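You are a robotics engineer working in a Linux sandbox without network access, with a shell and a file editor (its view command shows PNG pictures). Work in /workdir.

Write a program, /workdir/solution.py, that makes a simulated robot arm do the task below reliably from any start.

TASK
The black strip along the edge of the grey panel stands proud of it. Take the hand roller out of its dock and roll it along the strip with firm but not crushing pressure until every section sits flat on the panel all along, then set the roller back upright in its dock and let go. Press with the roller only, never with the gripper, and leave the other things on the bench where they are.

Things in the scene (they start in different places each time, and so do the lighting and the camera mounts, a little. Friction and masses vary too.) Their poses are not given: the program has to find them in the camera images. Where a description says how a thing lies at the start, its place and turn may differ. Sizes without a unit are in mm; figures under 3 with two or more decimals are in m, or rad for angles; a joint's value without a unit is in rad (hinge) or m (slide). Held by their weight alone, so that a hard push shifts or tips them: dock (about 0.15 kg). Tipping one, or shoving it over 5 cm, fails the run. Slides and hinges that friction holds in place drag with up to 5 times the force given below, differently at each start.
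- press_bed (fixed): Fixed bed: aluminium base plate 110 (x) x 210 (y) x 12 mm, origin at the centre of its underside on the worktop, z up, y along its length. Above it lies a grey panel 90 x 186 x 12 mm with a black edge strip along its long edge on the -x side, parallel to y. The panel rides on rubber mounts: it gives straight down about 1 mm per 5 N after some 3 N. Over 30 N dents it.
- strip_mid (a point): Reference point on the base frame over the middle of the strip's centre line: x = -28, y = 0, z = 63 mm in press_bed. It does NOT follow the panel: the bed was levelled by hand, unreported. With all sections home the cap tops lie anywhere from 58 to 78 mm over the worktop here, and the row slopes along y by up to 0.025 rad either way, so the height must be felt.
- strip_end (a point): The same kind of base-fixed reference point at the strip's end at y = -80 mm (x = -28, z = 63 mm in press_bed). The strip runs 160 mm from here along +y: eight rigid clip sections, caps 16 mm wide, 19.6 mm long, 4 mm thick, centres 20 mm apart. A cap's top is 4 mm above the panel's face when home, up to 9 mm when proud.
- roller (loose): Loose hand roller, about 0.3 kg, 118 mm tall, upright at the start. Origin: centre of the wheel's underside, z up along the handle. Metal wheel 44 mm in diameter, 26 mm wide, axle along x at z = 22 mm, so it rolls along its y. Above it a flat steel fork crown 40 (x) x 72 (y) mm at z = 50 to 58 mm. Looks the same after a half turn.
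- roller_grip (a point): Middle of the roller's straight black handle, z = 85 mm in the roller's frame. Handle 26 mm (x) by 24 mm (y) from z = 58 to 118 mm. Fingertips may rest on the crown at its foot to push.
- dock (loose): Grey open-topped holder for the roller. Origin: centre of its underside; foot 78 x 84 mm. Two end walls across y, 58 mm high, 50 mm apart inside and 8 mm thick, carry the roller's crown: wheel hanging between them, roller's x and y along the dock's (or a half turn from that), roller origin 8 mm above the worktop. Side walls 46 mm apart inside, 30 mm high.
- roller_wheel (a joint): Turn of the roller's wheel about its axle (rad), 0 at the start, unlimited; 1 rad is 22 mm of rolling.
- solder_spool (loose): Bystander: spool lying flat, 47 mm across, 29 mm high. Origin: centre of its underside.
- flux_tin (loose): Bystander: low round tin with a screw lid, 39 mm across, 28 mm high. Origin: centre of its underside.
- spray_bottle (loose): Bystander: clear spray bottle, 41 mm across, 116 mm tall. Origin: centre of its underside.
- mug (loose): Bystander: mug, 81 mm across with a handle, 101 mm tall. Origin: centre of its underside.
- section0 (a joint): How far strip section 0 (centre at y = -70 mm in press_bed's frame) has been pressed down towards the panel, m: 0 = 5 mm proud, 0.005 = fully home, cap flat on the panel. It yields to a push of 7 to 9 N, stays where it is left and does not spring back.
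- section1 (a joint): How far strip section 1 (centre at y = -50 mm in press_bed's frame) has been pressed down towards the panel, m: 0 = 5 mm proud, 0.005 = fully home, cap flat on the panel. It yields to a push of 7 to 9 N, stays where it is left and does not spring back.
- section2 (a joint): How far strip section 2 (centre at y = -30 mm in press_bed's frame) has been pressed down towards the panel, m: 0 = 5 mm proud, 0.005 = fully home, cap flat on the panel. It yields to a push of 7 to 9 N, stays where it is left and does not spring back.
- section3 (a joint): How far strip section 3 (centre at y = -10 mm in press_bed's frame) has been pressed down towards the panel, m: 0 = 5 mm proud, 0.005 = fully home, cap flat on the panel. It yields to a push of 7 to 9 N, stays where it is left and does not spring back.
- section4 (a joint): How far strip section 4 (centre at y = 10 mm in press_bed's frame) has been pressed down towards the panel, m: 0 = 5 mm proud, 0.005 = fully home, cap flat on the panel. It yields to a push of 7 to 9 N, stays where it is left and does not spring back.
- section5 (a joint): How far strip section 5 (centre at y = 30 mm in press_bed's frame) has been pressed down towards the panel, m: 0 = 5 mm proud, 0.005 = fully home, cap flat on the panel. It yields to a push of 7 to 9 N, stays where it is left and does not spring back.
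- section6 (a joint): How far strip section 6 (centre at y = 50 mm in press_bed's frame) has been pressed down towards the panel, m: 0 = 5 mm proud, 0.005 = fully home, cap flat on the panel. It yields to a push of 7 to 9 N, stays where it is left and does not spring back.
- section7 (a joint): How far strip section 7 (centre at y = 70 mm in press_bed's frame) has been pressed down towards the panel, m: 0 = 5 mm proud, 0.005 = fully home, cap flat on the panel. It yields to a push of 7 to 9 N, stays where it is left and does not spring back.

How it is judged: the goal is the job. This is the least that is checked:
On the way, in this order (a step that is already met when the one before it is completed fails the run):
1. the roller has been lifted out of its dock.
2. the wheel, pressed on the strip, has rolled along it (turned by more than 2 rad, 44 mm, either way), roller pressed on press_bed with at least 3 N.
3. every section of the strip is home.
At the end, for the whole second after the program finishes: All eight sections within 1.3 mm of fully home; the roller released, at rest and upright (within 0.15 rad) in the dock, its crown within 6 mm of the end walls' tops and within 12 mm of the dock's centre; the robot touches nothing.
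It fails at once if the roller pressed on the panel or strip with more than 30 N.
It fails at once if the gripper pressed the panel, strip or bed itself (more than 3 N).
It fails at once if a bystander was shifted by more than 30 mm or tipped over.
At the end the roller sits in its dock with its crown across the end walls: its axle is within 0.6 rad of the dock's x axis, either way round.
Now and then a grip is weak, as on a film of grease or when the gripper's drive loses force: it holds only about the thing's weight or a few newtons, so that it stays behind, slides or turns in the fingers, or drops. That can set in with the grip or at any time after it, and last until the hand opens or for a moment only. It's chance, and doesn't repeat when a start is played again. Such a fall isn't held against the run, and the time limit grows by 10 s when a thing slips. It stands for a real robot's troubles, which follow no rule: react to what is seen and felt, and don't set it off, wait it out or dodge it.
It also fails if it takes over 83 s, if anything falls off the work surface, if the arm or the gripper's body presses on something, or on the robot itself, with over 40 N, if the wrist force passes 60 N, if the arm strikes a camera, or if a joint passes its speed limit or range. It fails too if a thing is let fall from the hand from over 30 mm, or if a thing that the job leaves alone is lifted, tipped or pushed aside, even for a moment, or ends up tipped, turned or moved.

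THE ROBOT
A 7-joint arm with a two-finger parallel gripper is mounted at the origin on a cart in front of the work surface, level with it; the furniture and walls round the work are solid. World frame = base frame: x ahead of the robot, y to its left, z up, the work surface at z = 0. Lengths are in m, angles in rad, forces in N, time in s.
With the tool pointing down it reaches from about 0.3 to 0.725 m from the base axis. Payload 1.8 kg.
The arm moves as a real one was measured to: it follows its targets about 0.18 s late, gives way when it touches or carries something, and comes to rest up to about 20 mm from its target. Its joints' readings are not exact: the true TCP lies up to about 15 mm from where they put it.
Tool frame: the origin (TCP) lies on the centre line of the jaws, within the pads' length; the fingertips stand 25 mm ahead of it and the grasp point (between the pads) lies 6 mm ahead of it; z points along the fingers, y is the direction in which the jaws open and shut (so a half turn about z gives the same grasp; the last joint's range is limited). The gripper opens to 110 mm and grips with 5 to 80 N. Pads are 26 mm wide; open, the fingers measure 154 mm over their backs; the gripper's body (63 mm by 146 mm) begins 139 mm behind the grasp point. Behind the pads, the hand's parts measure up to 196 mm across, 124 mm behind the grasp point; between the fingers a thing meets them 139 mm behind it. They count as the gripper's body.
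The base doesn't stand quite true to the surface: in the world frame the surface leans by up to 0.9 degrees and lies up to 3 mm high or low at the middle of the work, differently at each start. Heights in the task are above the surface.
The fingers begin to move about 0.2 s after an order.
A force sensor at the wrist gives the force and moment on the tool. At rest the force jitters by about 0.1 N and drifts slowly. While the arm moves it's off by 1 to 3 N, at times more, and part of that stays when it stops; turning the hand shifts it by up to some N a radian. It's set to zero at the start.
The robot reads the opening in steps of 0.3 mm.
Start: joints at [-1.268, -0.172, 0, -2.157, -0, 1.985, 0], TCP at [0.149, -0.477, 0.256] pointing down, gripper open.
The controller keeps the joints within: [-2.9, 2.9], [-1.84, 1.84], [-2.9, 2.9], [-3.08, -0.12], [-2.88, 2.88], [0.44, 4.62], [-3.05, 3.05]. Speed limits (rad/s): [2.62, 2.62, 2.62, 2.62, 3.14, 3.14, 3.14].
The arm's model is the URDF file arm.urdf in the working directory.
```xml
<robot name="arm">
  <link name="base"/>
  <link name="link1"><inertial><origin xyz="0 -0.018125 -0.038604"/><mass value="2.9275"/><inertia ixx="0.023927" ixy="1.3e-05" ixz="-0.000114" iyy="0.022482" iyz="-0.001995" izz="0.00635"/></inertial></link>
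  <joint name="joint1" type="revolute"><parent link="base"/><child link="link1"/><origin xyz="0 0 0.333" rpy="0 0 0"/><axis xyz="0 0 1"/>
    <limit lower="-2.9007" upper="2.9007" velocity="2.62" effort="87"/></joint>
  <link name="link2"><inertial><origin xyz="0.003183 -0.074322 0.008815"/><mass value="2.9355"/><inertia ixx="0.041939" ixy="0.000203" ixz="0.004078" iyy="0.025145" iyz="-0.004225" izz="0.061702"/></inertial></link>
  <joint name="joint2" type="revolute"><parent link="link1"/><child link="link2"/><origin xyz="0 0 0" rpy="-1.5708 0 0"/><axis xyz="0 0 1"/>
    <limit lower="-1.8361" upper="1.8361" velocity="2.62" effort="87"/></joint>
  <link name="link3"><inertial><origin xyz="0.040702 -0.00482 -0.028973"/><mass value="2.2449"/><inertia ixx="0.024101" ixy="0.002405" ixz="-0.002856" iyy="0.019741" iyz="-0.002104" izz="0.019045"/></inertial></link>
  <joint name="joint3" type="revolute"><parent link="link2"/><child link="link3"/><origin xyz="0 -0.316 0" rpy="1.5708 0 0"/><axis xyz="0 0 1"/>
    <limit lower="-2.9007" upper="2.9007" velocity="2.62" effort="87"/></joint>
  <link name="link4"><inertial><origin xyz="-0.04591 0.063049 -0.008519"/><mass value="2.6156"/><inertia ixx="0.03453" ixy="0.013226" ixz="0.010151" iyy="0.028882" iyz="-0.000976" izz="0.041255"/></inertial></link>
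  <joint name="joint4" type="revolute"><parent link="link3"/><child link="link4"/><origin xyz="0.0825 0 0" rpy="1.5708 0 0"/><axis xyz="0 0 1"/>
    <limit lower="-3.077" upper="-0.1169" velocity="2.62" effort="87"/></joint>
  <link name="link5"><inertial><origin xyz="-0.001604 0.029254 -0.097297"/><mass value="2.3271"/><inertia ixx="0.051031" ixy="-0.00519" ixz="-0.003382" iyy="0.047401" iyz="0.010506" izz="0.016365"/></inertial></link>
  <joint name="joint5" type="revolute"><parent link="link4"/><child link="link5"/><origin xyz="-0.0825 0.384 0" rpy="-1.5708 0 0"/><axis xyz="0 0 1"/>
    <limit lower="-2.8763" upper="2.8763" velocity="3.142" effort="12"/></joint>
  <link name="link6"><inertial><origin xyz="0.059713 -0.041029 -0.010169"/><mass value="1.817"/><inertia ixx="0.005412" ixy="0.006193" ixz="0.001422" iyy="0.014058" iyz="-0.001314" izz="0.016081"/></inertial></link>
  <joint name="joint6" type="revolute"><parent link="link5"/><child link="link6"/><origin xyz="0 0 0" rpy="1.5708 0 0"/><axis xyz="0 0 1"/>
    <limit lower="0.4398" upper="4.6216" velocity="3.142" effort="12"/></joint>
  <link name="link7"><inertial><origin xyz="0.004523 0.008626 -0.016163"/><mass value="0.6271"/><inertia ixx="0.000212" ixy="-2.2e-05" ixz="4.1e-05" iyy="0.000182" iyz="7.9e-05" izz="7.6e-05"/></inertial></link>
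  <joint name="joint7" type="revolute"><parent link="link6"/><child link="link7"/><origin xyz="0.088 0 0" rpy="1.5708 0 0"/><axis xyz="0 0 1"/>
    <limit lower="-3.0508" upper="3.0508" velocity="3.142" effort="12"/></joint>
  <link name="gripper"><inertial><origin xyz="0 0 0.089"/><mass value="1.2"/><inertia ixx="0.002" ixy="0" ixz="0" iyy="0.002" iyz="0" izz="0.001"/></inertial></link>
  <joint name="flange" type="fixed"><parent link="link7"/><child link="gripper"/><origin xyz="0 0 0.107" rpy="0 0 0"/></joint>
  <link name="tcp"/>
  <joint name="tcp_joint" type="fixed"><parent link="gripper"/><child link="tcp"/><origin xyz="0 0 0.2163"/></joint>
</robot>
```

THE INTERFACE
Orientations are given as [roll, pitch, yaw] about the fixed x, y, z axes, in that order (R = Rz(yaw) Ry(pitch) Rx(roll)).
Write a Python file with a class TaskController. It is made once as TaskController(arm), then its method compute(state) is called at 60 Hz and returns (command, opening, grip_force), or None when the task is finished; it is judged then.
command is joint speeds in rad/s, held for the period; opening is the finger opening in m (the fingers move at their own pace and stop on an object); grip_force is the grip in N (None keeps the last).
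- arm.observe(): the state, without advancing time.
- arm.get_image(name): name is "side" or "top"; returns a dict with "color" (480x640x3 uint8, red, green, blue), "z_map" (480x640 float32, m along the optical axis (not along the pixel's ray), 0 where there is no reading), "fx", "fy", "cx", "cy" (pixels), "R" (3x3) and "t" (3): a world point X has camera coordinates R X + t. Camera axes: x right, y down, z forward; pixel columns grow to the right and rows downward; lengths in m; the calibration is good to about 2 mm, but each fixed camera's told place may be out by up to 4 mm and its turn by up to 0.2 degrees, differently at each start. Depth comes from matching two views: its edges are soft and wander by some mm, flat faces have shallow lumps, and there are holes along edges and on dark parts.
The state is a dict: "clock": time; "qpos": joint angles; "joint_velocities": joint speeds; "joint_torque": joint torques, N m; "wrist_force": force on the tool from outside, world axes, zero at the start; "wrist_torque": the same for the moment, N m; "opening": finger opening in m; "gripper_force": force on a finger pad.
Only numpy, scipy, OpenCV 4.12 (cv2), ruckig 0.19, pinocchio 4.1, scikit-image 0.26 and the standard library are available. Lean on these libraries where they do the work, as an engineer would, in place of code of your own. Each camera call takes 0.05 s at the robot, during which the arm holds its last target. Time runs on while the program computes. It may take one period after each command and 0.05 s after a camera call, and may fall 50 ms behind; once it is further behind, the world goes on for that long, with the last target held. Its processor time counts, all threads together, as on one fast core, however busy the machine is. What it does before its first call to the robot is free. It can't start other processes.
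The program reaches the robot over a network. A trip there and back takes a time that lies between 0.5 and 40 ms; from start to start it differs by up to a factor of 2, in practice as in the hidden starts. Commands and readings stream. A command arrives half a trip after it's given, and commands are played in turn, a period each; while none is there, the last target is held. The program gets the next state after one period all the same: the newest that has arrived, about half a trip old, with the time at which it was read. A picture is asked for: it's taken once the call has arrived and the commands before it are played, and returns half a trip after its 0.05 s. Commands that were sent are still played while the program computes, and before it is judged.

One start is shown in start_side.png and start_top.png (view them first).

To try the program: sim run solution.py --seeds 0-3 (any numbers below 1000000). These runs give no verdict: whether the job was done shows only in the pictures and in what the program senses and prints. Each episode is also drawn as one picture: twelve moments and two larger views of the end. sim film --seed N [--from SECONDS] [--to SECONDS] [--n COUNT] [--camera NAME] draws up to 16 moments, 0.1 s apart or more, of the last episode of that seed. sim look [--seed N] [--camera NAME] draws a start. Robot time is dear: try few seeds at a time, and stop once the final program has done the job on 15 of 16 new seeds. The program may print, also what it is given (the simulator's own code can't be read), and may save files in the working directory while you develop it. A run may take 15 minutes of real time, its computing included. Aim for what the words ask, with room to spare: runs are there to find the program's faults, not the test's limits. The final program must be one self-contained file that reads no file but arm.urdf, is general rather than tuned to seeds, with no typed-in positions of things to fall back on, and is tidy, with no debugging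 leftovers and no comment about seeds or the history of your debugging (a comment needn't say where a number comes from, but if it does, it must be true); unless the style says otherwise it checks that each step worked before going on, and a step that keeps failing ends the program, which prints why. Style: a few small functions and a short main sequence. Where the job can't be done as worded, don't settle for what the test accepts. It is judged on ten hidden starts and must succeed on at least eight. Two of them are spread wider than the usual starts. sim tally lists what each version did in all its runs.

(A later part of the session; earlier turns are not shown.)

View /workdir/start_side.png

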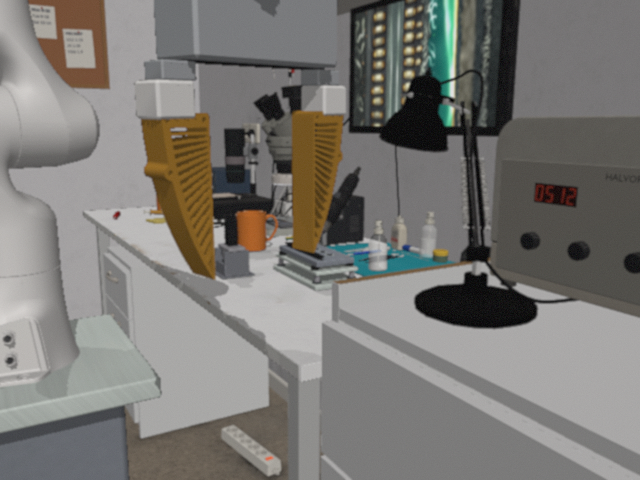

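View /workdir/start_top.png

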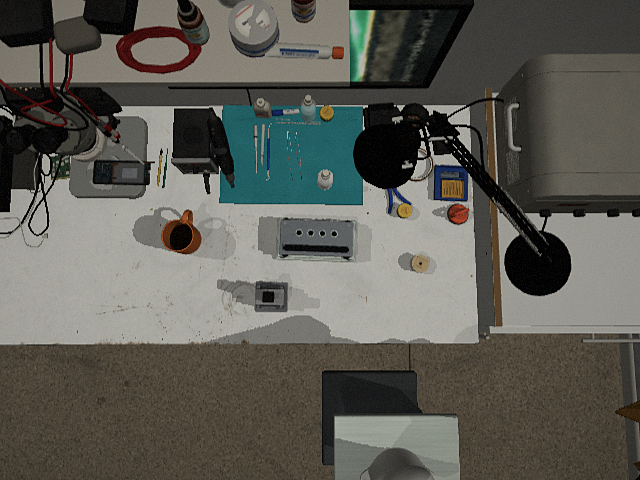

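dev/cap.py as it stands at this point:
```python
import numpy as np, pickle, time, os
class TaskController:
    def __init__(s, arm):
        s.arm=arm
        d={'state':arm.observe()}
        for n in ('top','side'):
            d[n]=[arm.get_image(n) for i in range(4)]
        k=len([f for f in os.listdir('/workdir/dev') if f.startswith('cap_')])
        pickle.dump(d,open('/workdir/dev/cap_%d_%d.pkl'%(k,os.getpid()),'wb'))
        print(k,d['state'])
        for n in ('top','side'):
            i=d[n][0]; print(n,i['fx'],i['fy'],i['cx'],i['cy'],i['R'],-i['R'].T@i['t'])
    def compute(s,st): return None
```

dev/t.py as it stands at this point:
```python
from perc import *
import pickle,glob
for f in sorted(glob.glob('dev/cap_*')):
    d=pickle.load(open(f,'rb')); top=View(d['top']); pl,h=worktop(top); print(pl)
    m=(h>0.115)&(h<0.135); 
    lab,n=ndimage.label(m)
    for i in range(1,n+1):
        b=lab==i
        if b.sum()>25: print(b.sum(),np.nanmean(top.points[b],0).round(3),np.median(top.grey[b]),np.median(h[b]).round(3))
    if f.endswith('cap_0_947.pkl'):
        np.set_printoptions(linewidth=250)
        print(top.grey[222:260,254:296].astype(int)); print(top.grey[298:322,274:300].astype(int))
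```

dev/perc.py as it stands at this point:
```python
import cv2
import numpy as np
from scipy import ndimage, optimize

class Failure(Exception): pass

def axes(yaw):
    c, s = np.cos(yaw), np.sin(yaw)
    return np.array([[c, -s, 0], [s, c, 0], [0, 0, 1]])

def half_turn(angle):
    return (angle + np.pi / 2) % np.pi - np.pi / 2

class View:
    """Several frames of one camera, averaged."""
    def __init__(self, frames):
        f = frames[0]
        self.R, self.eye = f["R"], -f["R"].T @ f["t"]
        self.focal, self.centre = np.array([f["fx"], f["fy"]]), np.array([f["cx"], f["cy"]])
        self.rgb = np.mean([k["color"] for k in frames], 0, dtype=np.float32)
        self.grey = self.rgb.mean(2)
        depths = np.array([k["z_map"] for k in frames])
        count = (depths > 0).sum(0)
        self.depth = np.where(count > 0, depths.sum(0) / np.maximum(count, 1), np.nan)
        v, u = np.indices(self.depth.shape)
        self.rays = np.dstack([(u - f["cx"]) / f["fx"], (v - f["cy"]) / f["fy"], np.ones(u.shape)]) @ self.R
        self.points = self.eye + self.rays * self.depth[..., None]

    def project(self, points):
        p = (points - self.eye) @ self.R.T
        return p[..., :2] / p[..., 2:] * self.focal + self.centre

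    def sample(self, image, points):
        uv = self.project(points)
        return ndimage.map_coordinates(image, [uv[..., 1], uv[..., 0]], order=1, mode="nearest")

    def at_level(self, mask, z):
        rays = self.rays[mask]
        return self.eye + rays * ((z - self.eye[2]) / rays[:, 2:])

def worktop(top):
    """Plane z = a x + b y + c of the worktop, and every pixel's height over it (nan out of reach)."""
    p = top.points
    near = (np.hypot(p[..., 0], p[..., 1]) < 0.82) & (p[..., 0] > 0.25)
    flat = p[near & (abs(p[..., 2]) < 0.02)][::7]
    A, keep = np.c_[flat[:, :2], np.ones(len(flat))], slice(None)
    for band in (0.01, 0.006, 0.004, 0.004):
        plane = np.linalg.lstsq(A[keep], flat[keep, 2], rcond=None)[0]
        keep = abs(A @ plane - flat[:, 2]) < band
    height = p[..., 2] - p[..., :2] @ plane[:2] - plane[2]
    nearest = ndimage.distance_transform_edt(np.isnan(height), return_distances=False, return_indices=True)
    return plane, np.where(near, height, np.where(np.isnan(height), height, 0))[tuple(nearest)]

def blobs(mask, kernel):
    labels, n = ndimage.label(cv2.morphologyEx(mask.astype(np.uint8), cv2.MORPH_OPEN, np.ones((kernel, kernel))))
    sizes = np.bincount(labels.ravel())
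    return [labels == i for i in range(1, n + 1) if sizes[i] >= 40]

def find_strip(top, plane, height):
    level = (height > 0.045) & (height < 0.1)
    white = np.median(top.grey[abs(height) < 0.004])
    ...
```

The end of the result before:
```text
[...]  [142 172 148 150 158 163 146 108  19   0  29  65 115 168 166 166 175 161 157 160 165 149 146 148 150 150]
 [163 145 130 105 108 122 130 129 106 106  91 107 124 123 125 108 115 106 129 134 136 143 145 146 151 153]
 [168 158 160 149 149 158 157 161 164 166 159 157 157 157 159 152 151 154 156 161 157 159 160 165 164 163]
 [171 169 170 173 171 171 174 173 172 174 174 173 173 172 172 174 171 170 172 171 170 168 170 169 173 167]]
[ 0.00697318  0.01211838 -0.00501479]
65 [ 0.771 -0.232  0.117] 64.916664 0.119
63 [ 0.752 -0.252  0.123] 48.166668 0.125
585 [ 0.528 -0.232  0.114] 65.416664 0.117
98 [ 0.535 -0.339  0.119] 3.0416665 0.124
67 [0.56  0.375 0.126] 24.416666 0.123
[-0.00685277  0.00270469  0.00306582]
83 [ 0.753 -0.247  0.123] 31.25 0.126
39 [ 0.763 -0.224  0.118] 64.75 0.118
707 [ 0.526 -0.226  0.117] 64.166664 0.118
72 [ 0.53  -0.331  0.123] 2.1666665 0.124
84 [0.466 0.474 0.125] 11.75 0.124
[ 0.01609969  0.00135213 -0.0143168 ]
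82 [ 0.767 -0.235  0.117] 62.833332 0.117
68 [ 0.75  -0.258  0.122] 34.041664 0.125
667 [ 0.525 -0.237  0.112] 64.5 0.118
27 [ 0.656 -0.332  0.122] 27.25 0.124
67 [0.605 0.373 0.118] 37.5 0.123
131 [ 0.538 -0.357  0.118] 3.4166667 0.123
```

```bash
cd /workdir; python - <<'E'
s=open('dev/perc.py').read()
s=s[:s.index('def find_strip')]
s+='''
def find_strip(top, plane, height):
    """Centre of the strip's top face and the bed's yaw."""
    raised = ndimage.binary_fill_holes((height > 0.04) & (height < 0.1))
    for bed in blobs(raised, 15):
        inner = ndimage.binary_erosion(bed, iterations=3)
        face = np.median(height[inner])
        middle = top.at_level(bed, face).mean(0)
        z = face + plane @ [*middle[:2], 1] + 0.007
        shade = (np.median(top.grey[inner]) + np.percentile(top.grey[inner], 5)) / 2
        for dark in blobs(bed & (top.grey < shade), 4):
            p = top.at_level(dark, z)
            variance, vectors = np.linalg.eigh(np.cov(p[:, :2].T))
            width, length = np.sqrt(12 * variance)
            if 0.145 < length < 0.18 and 0.011 < width < 0.025:
                return p.mean(0), half_turn(np.arctan2(vectors[1, 1], vectors[0, 1]) - np.pi / 2)
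    raise Failure("the strip was not found")

def outline(half_x, half_y, z):
    """Points along a level rectangle, and the outward normal at each."""
    s = np.linspace(-0.8, 0.8, 9)
    points = [(k * half_x, t * half_y, z) for k in (-1, 1) for t in s] + [(t * half_x, k * half_y, z) for k in (-1, 1) for t in s]
    normals = [(k, 0, 0) for k in (-1, 1) for _ in s] + [(0, k, 0) for k in (-1, 1) for _ in s]
    return np.array(points), np.array(normals, float)

def find_roller(top, plane, height):
    """Middle of the docked roller's crown top, and the roller's yaw."""
    x, y = (g.ravel() for g in np.mgrid[-0.05:0.051:0.004, -0.054:0.055:0.004])
    z = np.select([(abs(x) < 0.013) & (abs(y) < 0.012), (abs(x) < 0.022) & (abs(y) < 0.036),
                   (abs(x) < 0.029) & (abs(y) < 0.033)], [0.126, 0.066, 0.04], 0.0)
    shape = np.c_[x, y, z]
    fits = []
    for peak in blobs(height > 0.098, 3):
        if peak.sum() < 300:
            xy = top.at_level(peak, 0.12).mean(0)[:2]
            foot = np.array([*xy, plane @ [*xy, 1]])
            for yaw in np.arange(-np.pi / 2, np.pi / 2, 0.1):
                misfit = np.nanmean(abs(top.sample(height, foot + shape @ axes(yaw).T) - z))
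                fits.append((misfit, yaw, foot))
    misfit, yaw, foot = min(fits, key=lambda f: f[0], default=(1, 0, 0))
    print('misfit',misfit, sorted(set(round(min(g[0] for g in fits if g[2] is f[2]),4) for f in fits)))
    if misfit > 0.02:
        raise Failure("the roller was not found in its dock")

    corners = np.array([(i * 0.013, j * 0.012, k) for i in (-1, 1) for j in (-1, 1) for k in (0.066, 0.126)])
    crown, crown_normals = outline(0.020, 0.036, 0.066)
    shade = np.log(top.grey + 20)
    def contrast(pose):
        origin, R = np.array([*pose[:2] / 1000, 0]) + foot, axes(pose[2] / 30)
        at = lambda p: top.sample(shade, origin + p @ R.T)
        score = np.mean(at(crown - 0.002 * crown_normals) - at(crown + 0.002 * crown_normals))
        hull = cv2.convexHull(top.project(origin + corners @ R.T).astype(np.float32))[:, 0]
        edge = np.roll(hull, -1, 0) - hull
        size = np.linalg.norm(edge, axis=1)
        out = (edge[:, ::-1] * [1, -1] / size[:, None])[:, None] * 0.8
        p = hull[:, None] + edge[:, None] * np.linspace(0.1, 0.9, 6)[:, None]
        px = lambda uv: ndimage.map_coordinates(shade, [uv[..., 1], uv[..., 0]], order=1).mean(1)
        return -(score + np.average(px(p + out) - px(p - out), weights=size))
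    starts = [np.array([dx, dy, 30 * (yaw + da)]) for dx in (-4,-2, 0, 2,4) for dy in (-4,-2, 0,2, 4) for da in (-0.2,-0.1, 0, 0.1,0.2)]
    start = min(starts, key=contrast)
    best = optimize.minimize(contrast, start, method="Nelder-Mead", options=dict(initial_simplex=np.vstack([start, start + np.eye(3)]), xatol=0.1, fatol=0.01)).x
    print(best[:2], best[2]/30-yaw, contrast(best))
    return foot + [*best[:2] / 1000, 0.066], half_turn(best[2] / 30)
'''
open('dev/perc.py','w').write(s)
E
cat > dev/t.py <<'E'
from perc import *
import pickle,glob,time,sys
out=[]
for f in sorted(glob.glob('dev/cap_*')):
    d=pickle.load(open(f,'rb')); t=time.time();top=View(d['top']); pl,h=worktop(top)
    s,sy=find_strip(top,pl,h); r,ry=find_roller(top,pl,h); print(f,s.round(4),round(sy,3),r.round(4),round(ry,3),time.time()-t)
    K=8;im=cv2.resize(top.rgb[...,::-1].astype(np.uint8),None,fx=K,fy=K,interpolation=cv2.INTER_CUBIC)
    def rect(c,y,a,b,dz,col):
        p=top.project(c+np.array([(a,b,dz),(-a,b,dz),(-a,-b,dz),(a,-b,dz)])@axes(y).T); cv2.polylines(im,[((p+.5)*K).astype(np.int32)],True,col,1)
    rect(s,sy,.008,.08,0,(0,0,255));rect(r,ry,.02,.036,0,(0,0,255));rect(r,ry,.013,.012,.06,(0,255,0))
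    u,v=(top.project(r)*K).astype(int);a=im[v-180:v+180,u-180:u+180];u,v=(top.project(s)*K).astype(int)
    out.append(np.hstack([a,im[v-180:v+180,u-300:u+300]]))
out=out[-8:]
cv2.imwrite('dev/a.png',np.vstack([np.hstack(out[i:i+2]) for i in range(0,len(out)-1,2)]))
E
sim run dev/cap.py --seeds 4-7 >/dev/null; python dev/t.py
```

View /workdir/dev/a.png

```text
misfit 0.009142811332840839 [np.float64(0.0091), np.float64(0.0143)]
[-1.91812614  0.52968949] 0.05599746051662324 -1.8655081
dev/cap_0_947.pkl [0.4163 0.2205 0.077 ] -0.027 [0.5945 0.3292 0.0687] 0.185 0.16220736503601074
misfit 0.010259885121323906 [np.float64(0.0103), np.float64(0.0147)]
[-0.93914235  2.30186799] -0.01594091675779552 -1.8613243
dev/cap_1_953.pkl [0.5465 0.1269 0.0642] 0.175 [0.5602 0.378  0.0695] -0.387 0.1490774154663086
misfit 0.012494638411812592 [np.float64(0.0125), np.float64(0.0139)]
[-2.28002799  2.95577511] 9.659284556047532e-05 -1.710182
dev/cap_2_949.pkl [0.5114 0.2552 0.0797] 0.134 [0.463  0.4773 0.0672] -0.071 0.14017486572265625
misfit 0.011639962909601374 [np.float64(0.0116)]
[1.33882343 1.6262287 ] -0.013947152205878333 -1.8776879
dev/cap_3_951.pkl [0.4595 0.1323 0.0702] -0.136 [0.6056 0.374  0.0619] -0.285 0.17507624626159668
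misfit 0.009511325075689298 [np.float64(0.0095), np.float64(0.0144)]
[-0.86701407  2.04296078] 0.010650383916128492 -2.4425888
dev/cap_4_1248.pkl [0.4794 0.1372 0.0667] -0.261 [0.5226 0.3802 0.0662] -0.26 0.13720345497131348
misfit 0.01260771803956233 [np.float64(0.0126)]
[-1.03760711 -2.20874345] 0.001796095059822922 -2.107454
dev/cap_5_1252.pkl [0.5322 0.1328 0.0579] -0.504 [ 0.4391 -0.0392  0.0602] -0.369 0.13228106498718262
misfit 0.01113655593432132 [np.float64(0.0111)]
[-0.41409689 -1.42229169] 0.04535210426600353 -1.4797595
dev/cap_6_1251.pkl [0.5223 0.2237 0.0754] 0.279 [ 0.4787 -0.0339  0.072 ] -0.125 0.13349533081054688
misfit 0.010156408836112279 [np.float64(0.0102), np.float64(0.0147)]
[0.60576804 2.79933216] 0.02519051123647842 -1.7631662
dev/cap_7_1253.pkl [0.486  0.2208 0.074 ] -0.327 [0.5427 0.41   0.0713] 0.254 0.14435148239135742
```

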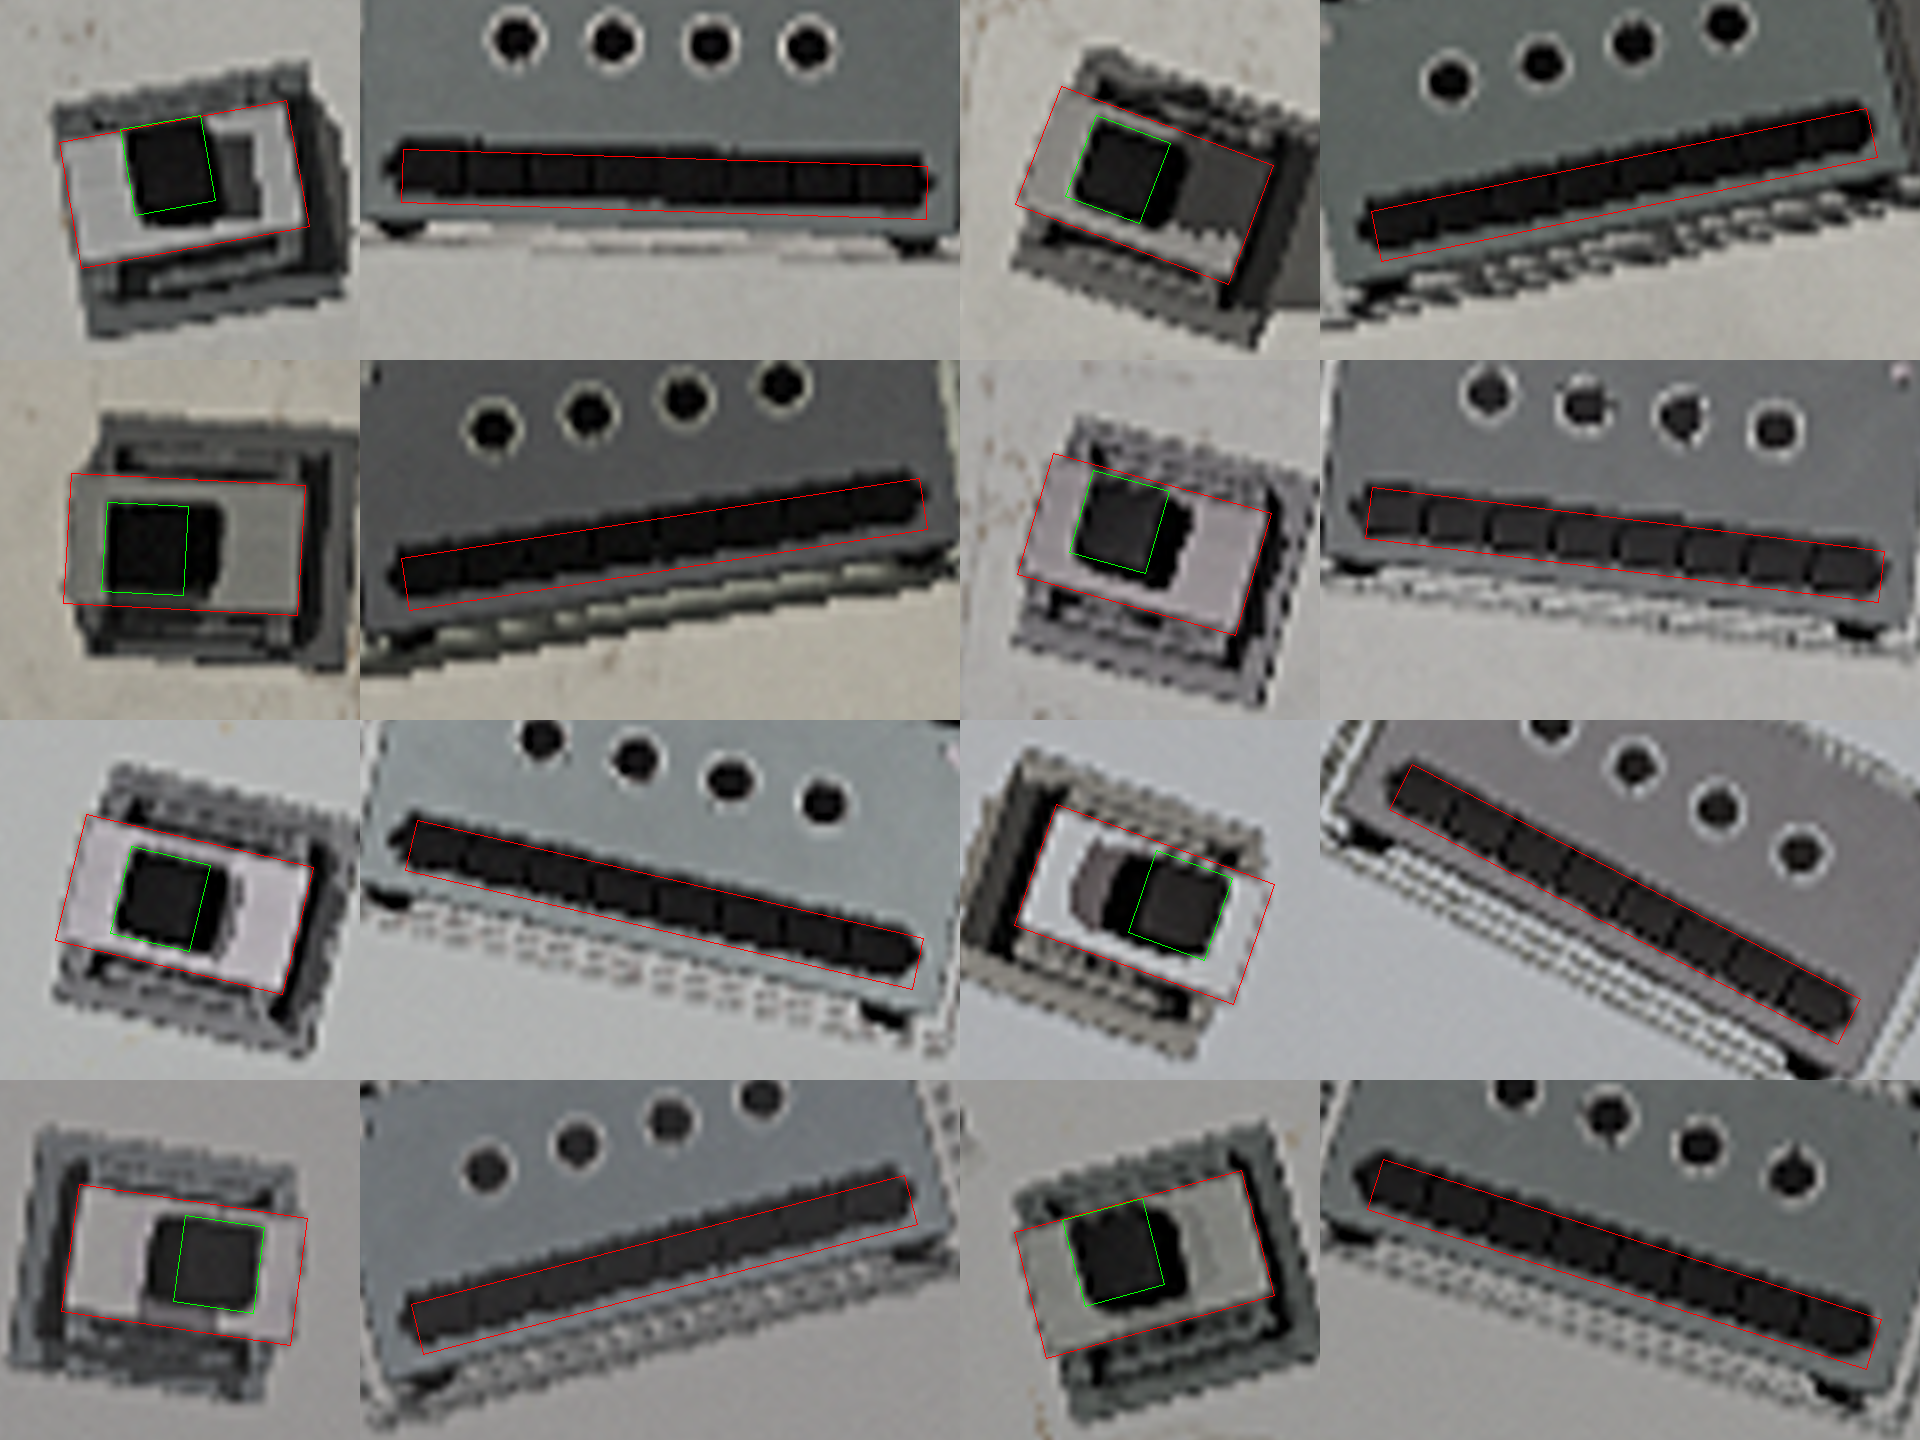

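```bash
cd /workdir; sed -i 's/cv2.morphologyEx(mask.astype(np.uint8), cv2.MORPH_OPEN, np.ones((kernel, kernel)))/ndimage.binary_opening(mask, np.ones((kernel, kernel)))/; s/if peak.sum() < 300:/if peak.sum() < 300 and np.median(top.grey[peak]) < 0.4 * np.median(top.grey[abs(height) < 0.004]):/' dev/perc.py; python dev/t.py | grep -v '^\['
cat dev/perc.py > dev/e1.py; cat >> dev/e1.py <<'E'
import pinocchio as pin, pickle, os
from ruckig import InputParameter, Ruckig, Trajectory
DT=1/60
class TaskController:
    def __init__(s,arm):
        s.model=pin.buildModelFromUrdf('arm.urdf'); s.data=s.model.createData(); s.tcp=s.model.getFrameId('tcp')
        s.arm=arm; s.st=arm.observe(); s.q=s.st['qpos'].copy(); s.log=[]; s.op=0.06; s.g=s.main(); s.pics=[]
    def fk(s,q):
        pin.framesForwardKinematics(s.model,s.data,q); return s.data.oMf[s.tcp].copy()
    def ik(s,p,yaw,q):
        R=axes(yaw)@np.diag([1.,-1,-1]);q=q.copy()
        for i in range(60):
            T=s.fk(q);e=np.r_[p-T.translation,pin.log3(R@T.rotation.T)]
            if np.abs(e).max()<1e-6:break
            J=pin.computeFrameJacobian(s.model,s.data,q,s.tcp,pin.LOCAL_WORLD_ALIGNED); J[:,2]=0
            q+=np.clip(np.linalg.lstsq(J,e,rcond=None)[0],-.2,.2)
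        return q
    def step(s,q):
        v=(q-s.q)/DT; s.q=q.copy(); st=s.st
        s.log.append(np.r_[st['clock'],s.fk(q).translation,s.fk(st['qpos']).translation,st['wrist_force'],st['wrist_torque'],st['opening'],st['gripper_force'],q,st['qpos'],st['joint_torque']])
        yield v,s.op,40
    def movej(s,q,v=1.0):
        i=InputParameter(7);i.current_position=s.q;i.target_position=q;i.max_velocity=[v]*7;i.max_acceleration=[2.5]*7;i.max_jerk=[15]*7
        t=Trajectory(7);Ruckig(7).calculate(i,t)
        for k in np.arange(DT,t.duration+DT,DT): yield from s.step(np.array(t.at_time(min(k,t.duration))[0]))
    def wait(s,t):
        for i in range(int(t*60)): yield from s.step(s.q)
    def snap(s):
        s.pics.append(dict(q=s.st['qpos'],op=s.st['opening'],side=[s.arm.get_image('side') for i in range(3)],top=[s.arm.get_image('top') for i in range(3)]))
    def main(s):
        s.snap();top=View(s.pics[0]['top']);pl,h=worktop(top);c,cy=find_strip(top,pl,h);r,ry=find_roller(top,pl,h)
        yield from s.movej(s.ik(r+[0,0,.19],ry,s.q)); yield from s.wait(1)
        yield from s.movej(s.ik(r+[0,0,.12],ry,s.q)); yield from s.wait(1); s.snap()
        s.op=0;yield from s.wait(1.5); s.snap()
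        yield from s.movej(s.ik(r+[0,0,.12],ry+1.57,s.q)); yield from s.wait(1); s.snap()
        s.op=.06;yield from s.wait(1); s.snap()
        yield from s.movej(s.ik(c+[0,0,.12],cy,s.q)); yield from s.wait(1); s.snap()
        p=c+[0,0,.12]
        for d in np.array([(1,0,0),(-1,0,0),(0,1,0),(0,-1,0),(0,0,1),(0,0,-1)]):
            for k in range(90):
                p=p+d*.015*DT; yield from s.step(s.ik(p,cy,s.q))
            yield from s.wait(.5)
        pickle.dump(dict(log=np.array(s.log),pics=s.pics,r=r,ry=ry,c=c,cy=cy),open('/workdir/dev/e1_%.3f.pkl'%r[0],'wb'))
    def compute(s,st):
        s.st=st; return next(s.g,None)
E
sim run dev/e1.py --seeds 5,7; python -c "import matplotlib"; ls dev pics
```

```text
misfit 0.009142811332840839 [np.float64(0.0091)]
dev/cap_0_947.pkl [0.4187 0.2229 0.077 ] -0.027 [0.5945 0.3292 0.0687] 0.185 0.3289170265197754
misfit 0.010259885121323906 [np.float64(0.0103)]
dev/cap_1_953.pkl [0.5491 0.1293 0.0642] 0.175 [0.5602 0.378  0.0695] -0.387 0.46025729179382324
misfit 0.012494638411812592 [np.float64(0.0125)]
dev/cap_2_949.pkl [0.5139 0.2576 0.0797] 0.134 [0.463  0.4773 0.0672] -0.071 0.23406505584716797
misfit 1 []
seed 5: stopped at 0.31 s: the program stopped with an error, or used up its computing time (0.31 s)
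  peaks (forces smoothed over 0.04 s; joint_speed as a share of its limit): {'wrist_N': 0.05, 'joint_speed': 0.0}
  printed:
    Traceback (most recent call last):
      File "/workdir/dev/e1.py", line 166, in compute
        s.st=st; return next(s.g,None)
                        ~~~~^^^^^^^^^^
      File "/workdir/dev/e1.py", line 152, in main
        s.snap();top=View(s.pics[0]['top']);pl,h=worktop(top);c,cy=find_strip(top,pl,h);r,ry=find_roller(top,pl,h)
                                                                                             ~~~~~~~~~~~^^^^^^^^^^
      File "/workdir/dev/e1.py", line 101, in find_roller
        raise Failure("the roller was not found in its dock")
    program.Failure: the roller was not found in its dock
    misfit 1 []
seed 7: stopped at 28.30 s: the program stopped with an error, or used up its computing time (28.3 s, 0.1 s of it while the program computed)
  peaks (forces smoothed over 0.04 s; joint_speed as a share of its limit): {'wrist_N': 3.56, 'joint_speed': 0.41}
  printed:
    Traceback (most recent call last):
      File "/workdir/dev/e1.py", line 166, in compute
        s.st=st; return next(s.g,None)
                        ~~~~^^^^^^^^^^
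      File "/workdir/dev/e1.py", line 164, in main
        pickle.dump(dict(log=np.array(s.log),pics=s.pics,r=r,ry=ry,c=c,cy=cy),open('/workdir/dev/e1_%.3f.pkl'%r[0],'wb'))
        ~~~~~~~~~~~^^^^^^^^^^^^^^^^^^^^^^^^^^^^^^^^^^^^^^^^^^^^^^^^^^^^^^^^^^^^^^^^^^^^^^^^^^^^^^^^^^^^^^^^^^^^^^^^^^^^^^
    OSError: [Errno 27] File too large
    misfit 0.01033845141805687 [np.float64(0.0103), np.float64(0.1076)]
    [0.91615391 2.41205076] 0.02742425974923013 -1.7746534
seed 7 drawn, picture: /workdir/pics/film_10_7.png
2 run
dev:
a.png
b.png
cap.py
cap_0_947.pkl
cap_1_953.pkl
cap_2_949.pkl
cap_3_951.pkl
cap_4_1248.pkl
cap_5_1252.pkl
cap_6_1251.pkl
cap_7_1253.pkl
e1.py
e1_0.543.pkl
looks.txt
perc.py
t.py
v.py
v2.py
v3.py

pics:
film_10_7.png
look_10.png
look_11.png
look_12.png
look_13.png
look_14.png
look_2.png
look_3.png
look_4.png
look_5.png
look_6.png
look_7.png
look_8.png
look_9.png
part_0_0.png
Traceback (most recent call last):
  File "/workdir/dev/t.py", line 6, in <module>
    s,sy=find_strip(top,pl,h); r,ry=find_roller(top,pl,h); print(f,s.round(4),round(sy,3),r.round(4),round(ry,3),time.time()-t)
                                    ~~~~~~~~~~~^^^^^^^^^^
  File "/workdir/dev/perc.py", line 101, in find_roller
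    raise Failure("the roller was not found in its dock")
perc.Failure: the roller was not found in its dock
Traceback (most recent call last):
  File "<string>", line 1, in <module>
    import matplotlib
ModuleNotFoundError: No module named 'matplotlib'
```

```bash
cd /workdir; ls -la dev/e1_*; rm dev/e1_*.pkl; python - <<'E'
s=open('dev/perc.py').read()
s=s[:s.index('def find_roller')]
s+='''def fit_roller(top, foot, yaw):
    """Match the edges of the dark handle and the bright crown: (contrast, crown's middle, yaw)."""
    corners = np.array([(i * 0.013, j * 0.012, k) for i in (-1, 1) for j in (-1, 1) for k in (0.066, 0.126)])
    crown, normals = outline(0.020, 0.036, 0.066)
    shade = np.log(top.grey + 20)
    pixel = lambda uv: ndimage.map_coordinates(shade, [uv[..., 1], uv[..., 0]], order=1).mean(-1)
    unit = np.array([0.002, 0.002, 0.08])

    def cost(step):
        dx, dy, turn = step * unit
        seen = lambda p: top.project(foot + [dx, dy, 0] + p @ axes(yaw + turn).T)
        hull = cv2.convexHull(seen(corners).astype(np.float32))[:, 0]
        edge = np.roll(hull, -1, 0) - hull
        length = np.linalg.norm(edge, axis=1)
        out = 0.8 * (edge[:, ::-1] * [1, -1] / length[:, None])[:, None]
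        rim = hull[:, None] + edge[:, None] * np.linspace(0.1, 0.9, 6)[:, None]
        return (pixel(seen(crown + 0.002 * normals)) - pixel(seen(crown - 0.002 * normals))
                + np.average(pixel(rim - out) - pixel(rim + out), weights=length))

    start = min(np.mgrid[-3:4, -3:4, -2:3].reshape(3, -1).T, key=cost)
    best = optimize.minimize(cost, start, method="Nelder-Mead",
                             options=dict(initial_simplex=[start, *(start + 0.5 * np.eye(3))], xatol=0.05, fatol=0.01))
    dx, dy, turn = best.x * unit
    return -best.fun, foot + [dx, dy, 0.066], half_turn(yaw + turn)

def find_roller(top, plane, height):
    """Middle of the docked roller's crown top, and the roller's yaw."""
    x, y = (g.ravel() for g in np.mgrid[-0.05:0.051:0.004, -0.054:0.055:0.004])
    z = np.select([(abs(x) < 0.013) & (abs(y) < 0.012), (abs(x) < 0.022) & (abs(y) < 0.036),
                   (abs(x) < 0.029) & (abs(y) < 0.033)], [0.126, 0.066, 0.04], 0.0)
    yaws, fits = np.arange(-np.pi / 2, np.pi / 2, 0.1), []
    for peak in blobs(height > 0.098, 3):
        xy = top.at_level(peak, 0.12).mean(0)[:2]
        foot = np.array([*xy, plane @ [*xy, 1]])
        misfit = [np.mean(abs(top.sample(height, foot + np.c_[x, y, z] @ axes(a).T) - z)) for a in yaws]
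        if min(misfit) < 0.022:
            fits.append(fit_roller(top, foot, yaws[np.argmin(misfit)]))
    contrast, crown, yaw = max(fits, key=lambda fit: fit[0], default=(0, None, None))
    print([round(f[0],2) for f in fits])
    if contrast < 0.9:
        raise Failure("the roller was not found in its dock")
    return crown, yaw
'''
open('dev/perc.py','w').write(s)
e=open('dev/e1.py').read()
e=s+e[e.index('import pinocchio'):]
e=e.replace("pickle.dump(dict(log=np.array(s.log),pics=s.pics,","[pickle.dump(p,open('/workdir/dev/e1p_%.2f_%d.pkl'%(r[0],i),'wb')) for i,p in enumerate(s.pics)];pickle.dump(dict(log=np.array(s.log),").replace('%.3f','%.2f')
open('dev/e1.py','w').write(e)
E
python dev/t.py && sim run dev/e1.py --seeds 5,7
cat > dev/plot.py <<'E'
import numpy as np,cv2
def plot(t,panels,fn,W=1700,H=200):
    out=[]
    for name,Y in panels:
        Y=np.asarray(Y,float).reshape(len(t),-1);im=np.full((H,W,3),255,np.uint8);lo,hi=np.nanmin(Y),np.nanmax(Y);hi+=1e-9
        X=(t-t[0])/(t[-1]-t[0])*(W-70)+60
        for v in np.linspace(lo,hi,6):
            y=int(H-12-(v-lo)/(hi-lo)*(H-24));cv2.line(im,(60,y),(W,y),(220,)*3);cv2.putText(im,'%.3g'%v,(0,y+4),0,.42,(0,0,0))
        st=max(1,int((t[-1]-t[0])/25))
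        for k in range(int(t[0])+1,int(t[-1])+1,st):
            x=int((k-t[0])/(t[-1]-t[0])*(W-70)+60);cv2.line(im,(x,0),(x,H),(220,)*3);cv2.putText(im,str(k),(x,H-1),0,.4,(0,0,0))
        for y,c in zip(Y.T,[(0,0,255),(0,160,0),(255,0,0),(0,0,0),(200,0,200),(0,180,220),(150,150,0)]):
            cv2.polylines(im,[np.c_[X,H-12-(np.nan_to_num(y)-lo)/(hi-lo)*(H-24)].astype(np.int32)],False,c,1)
        cv2.putText(im,name,(70,14),0,.5,(0,0,0));out.append(im)
    cv2.imwrite(fn,np.vstack(out))
E
cat > dev/t2.py <<'E'
from plot import *
import pickle,glob
f=sorted(glob.glob('dev/e1_*'))[-1];L=pickle.load(open(f,'rb'))['log']
d=np.maximum(np.arange(len(L))-11,0)
plot(L[:,0],[('cmd',L[:,1:4]),('meas-cmd(delayed) mm',np.clip(1e3*(L[:,4:7]-L[d,1:4]),-20,20)),('F',L[:,7:10]),('M',L[:,10:13]),('op',L[:,13]),('gf',L[:,14]),('qerr mrad',np.clip(1e3*(L[:,22:29]-L[d,15:22]),-30,30))],'dev/a.png')
ims=[]
for f in sorted(glob.glob('dev/e1p_*_[1-5].pkl')):
    p=pickle.load(open(f,'rb'));ims.append(cv2.resize(p['side'][0]['color'][90:320,200:400,::-1],None,fx=1.9,fy=1.9,interpolation=cv2.INTER_CUBIC))
cv2.imwrite('dev/b.png',np.vstack([np.hstack(ims[:5]),np.hstack(ims[5:])]))
E
python dev/t2.py
```

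View /workdir/dev/a.png

View /workdir/dev/b.png

```text
-rw-r--r-- 1 agent agent 67108864 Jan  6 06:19 dev/e1_0.543.pkl
[np.float64(0.17), np.float64(1.87)]
dev/cap_0_947.pkl [0.4187 0.2229 0.077 ] -0.027 [0.5945 0.3293 0.0687] 0.185 0.40158891677856445
[np.float64(0.21), np.float64(1.86)]
dev/cap_1_953.pkl [0.5491 0.1293 0.0642] 0.175 [0.5603 0.378  0.0695] -0.387 0.8991241455078125
[np.float64(0.18), np.float64(1.71)]
dev/cap_2_949.pkl [0.5139 0.2576 0.0797] 0.134 [0.463  0.4774 0.0672] -0.073 0.35863256454467773
[np.float64(1.88)]
dev/cap_3_951.pkl [0.462  0.1348 0.0702] -0.136 [0.6056 0.374  0.0619] -0.287 0.2750248908996582
[np.float64(0.1), np.float64(2.44)]
dev/cap_4_1248.pkl [0.482  0.1396 0.0667] -0.261 [0.5226 0.3802 0.0662] -0.261 0.3399960994720459
[np.float64(2.11)]
dev/cap_5_1252.pkl [0.5348 0.1352 0.0579] -0.504 [ 0.439  -0.0391  0.0602] -0.372 0.25955653190612793
[np.float64(1.48)]
dev/cap_6_1251.pkl [0.5247 0.2262 0.0754] 0.279 [ 0.4788 -0.0339  0.072 ] -0.126 0.271942138671875
[np.float64(0.14), np.float64(1.76)]
dev/cap_7_1253.pkl [0.4884 0.2232 0.074 ] -0.327 [0.5427 0.41   0.0713] 0.252 0.3520948886871338
seed 5: ran (29.57 s, 0.67 s of it while the program computed)
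  peaks (forces smoothed over 0.04 s; joint_speed as a share of its limit): {'wrist_N': 2.67, 'joint_speed': 0.41}
  printed:
    [np.float64(0.1), np.float64(2.11)]
seed 7: ran (29.91 s, 0.41 s of it while the program computed)
  peaks (forces smoothed over 0.04 s; joint_speed as a share of its limit): {'wrist_N': 3.55, 'joint_speed': 0.41}
  printed:
    [np.float64(0.1), np.float64(1.77)]
seed 5 drawn, picture: /workdir/pics/film_12_5.png
seed 7 drawn, picture: /workdir/pics/film_12_7.png
2 run
```

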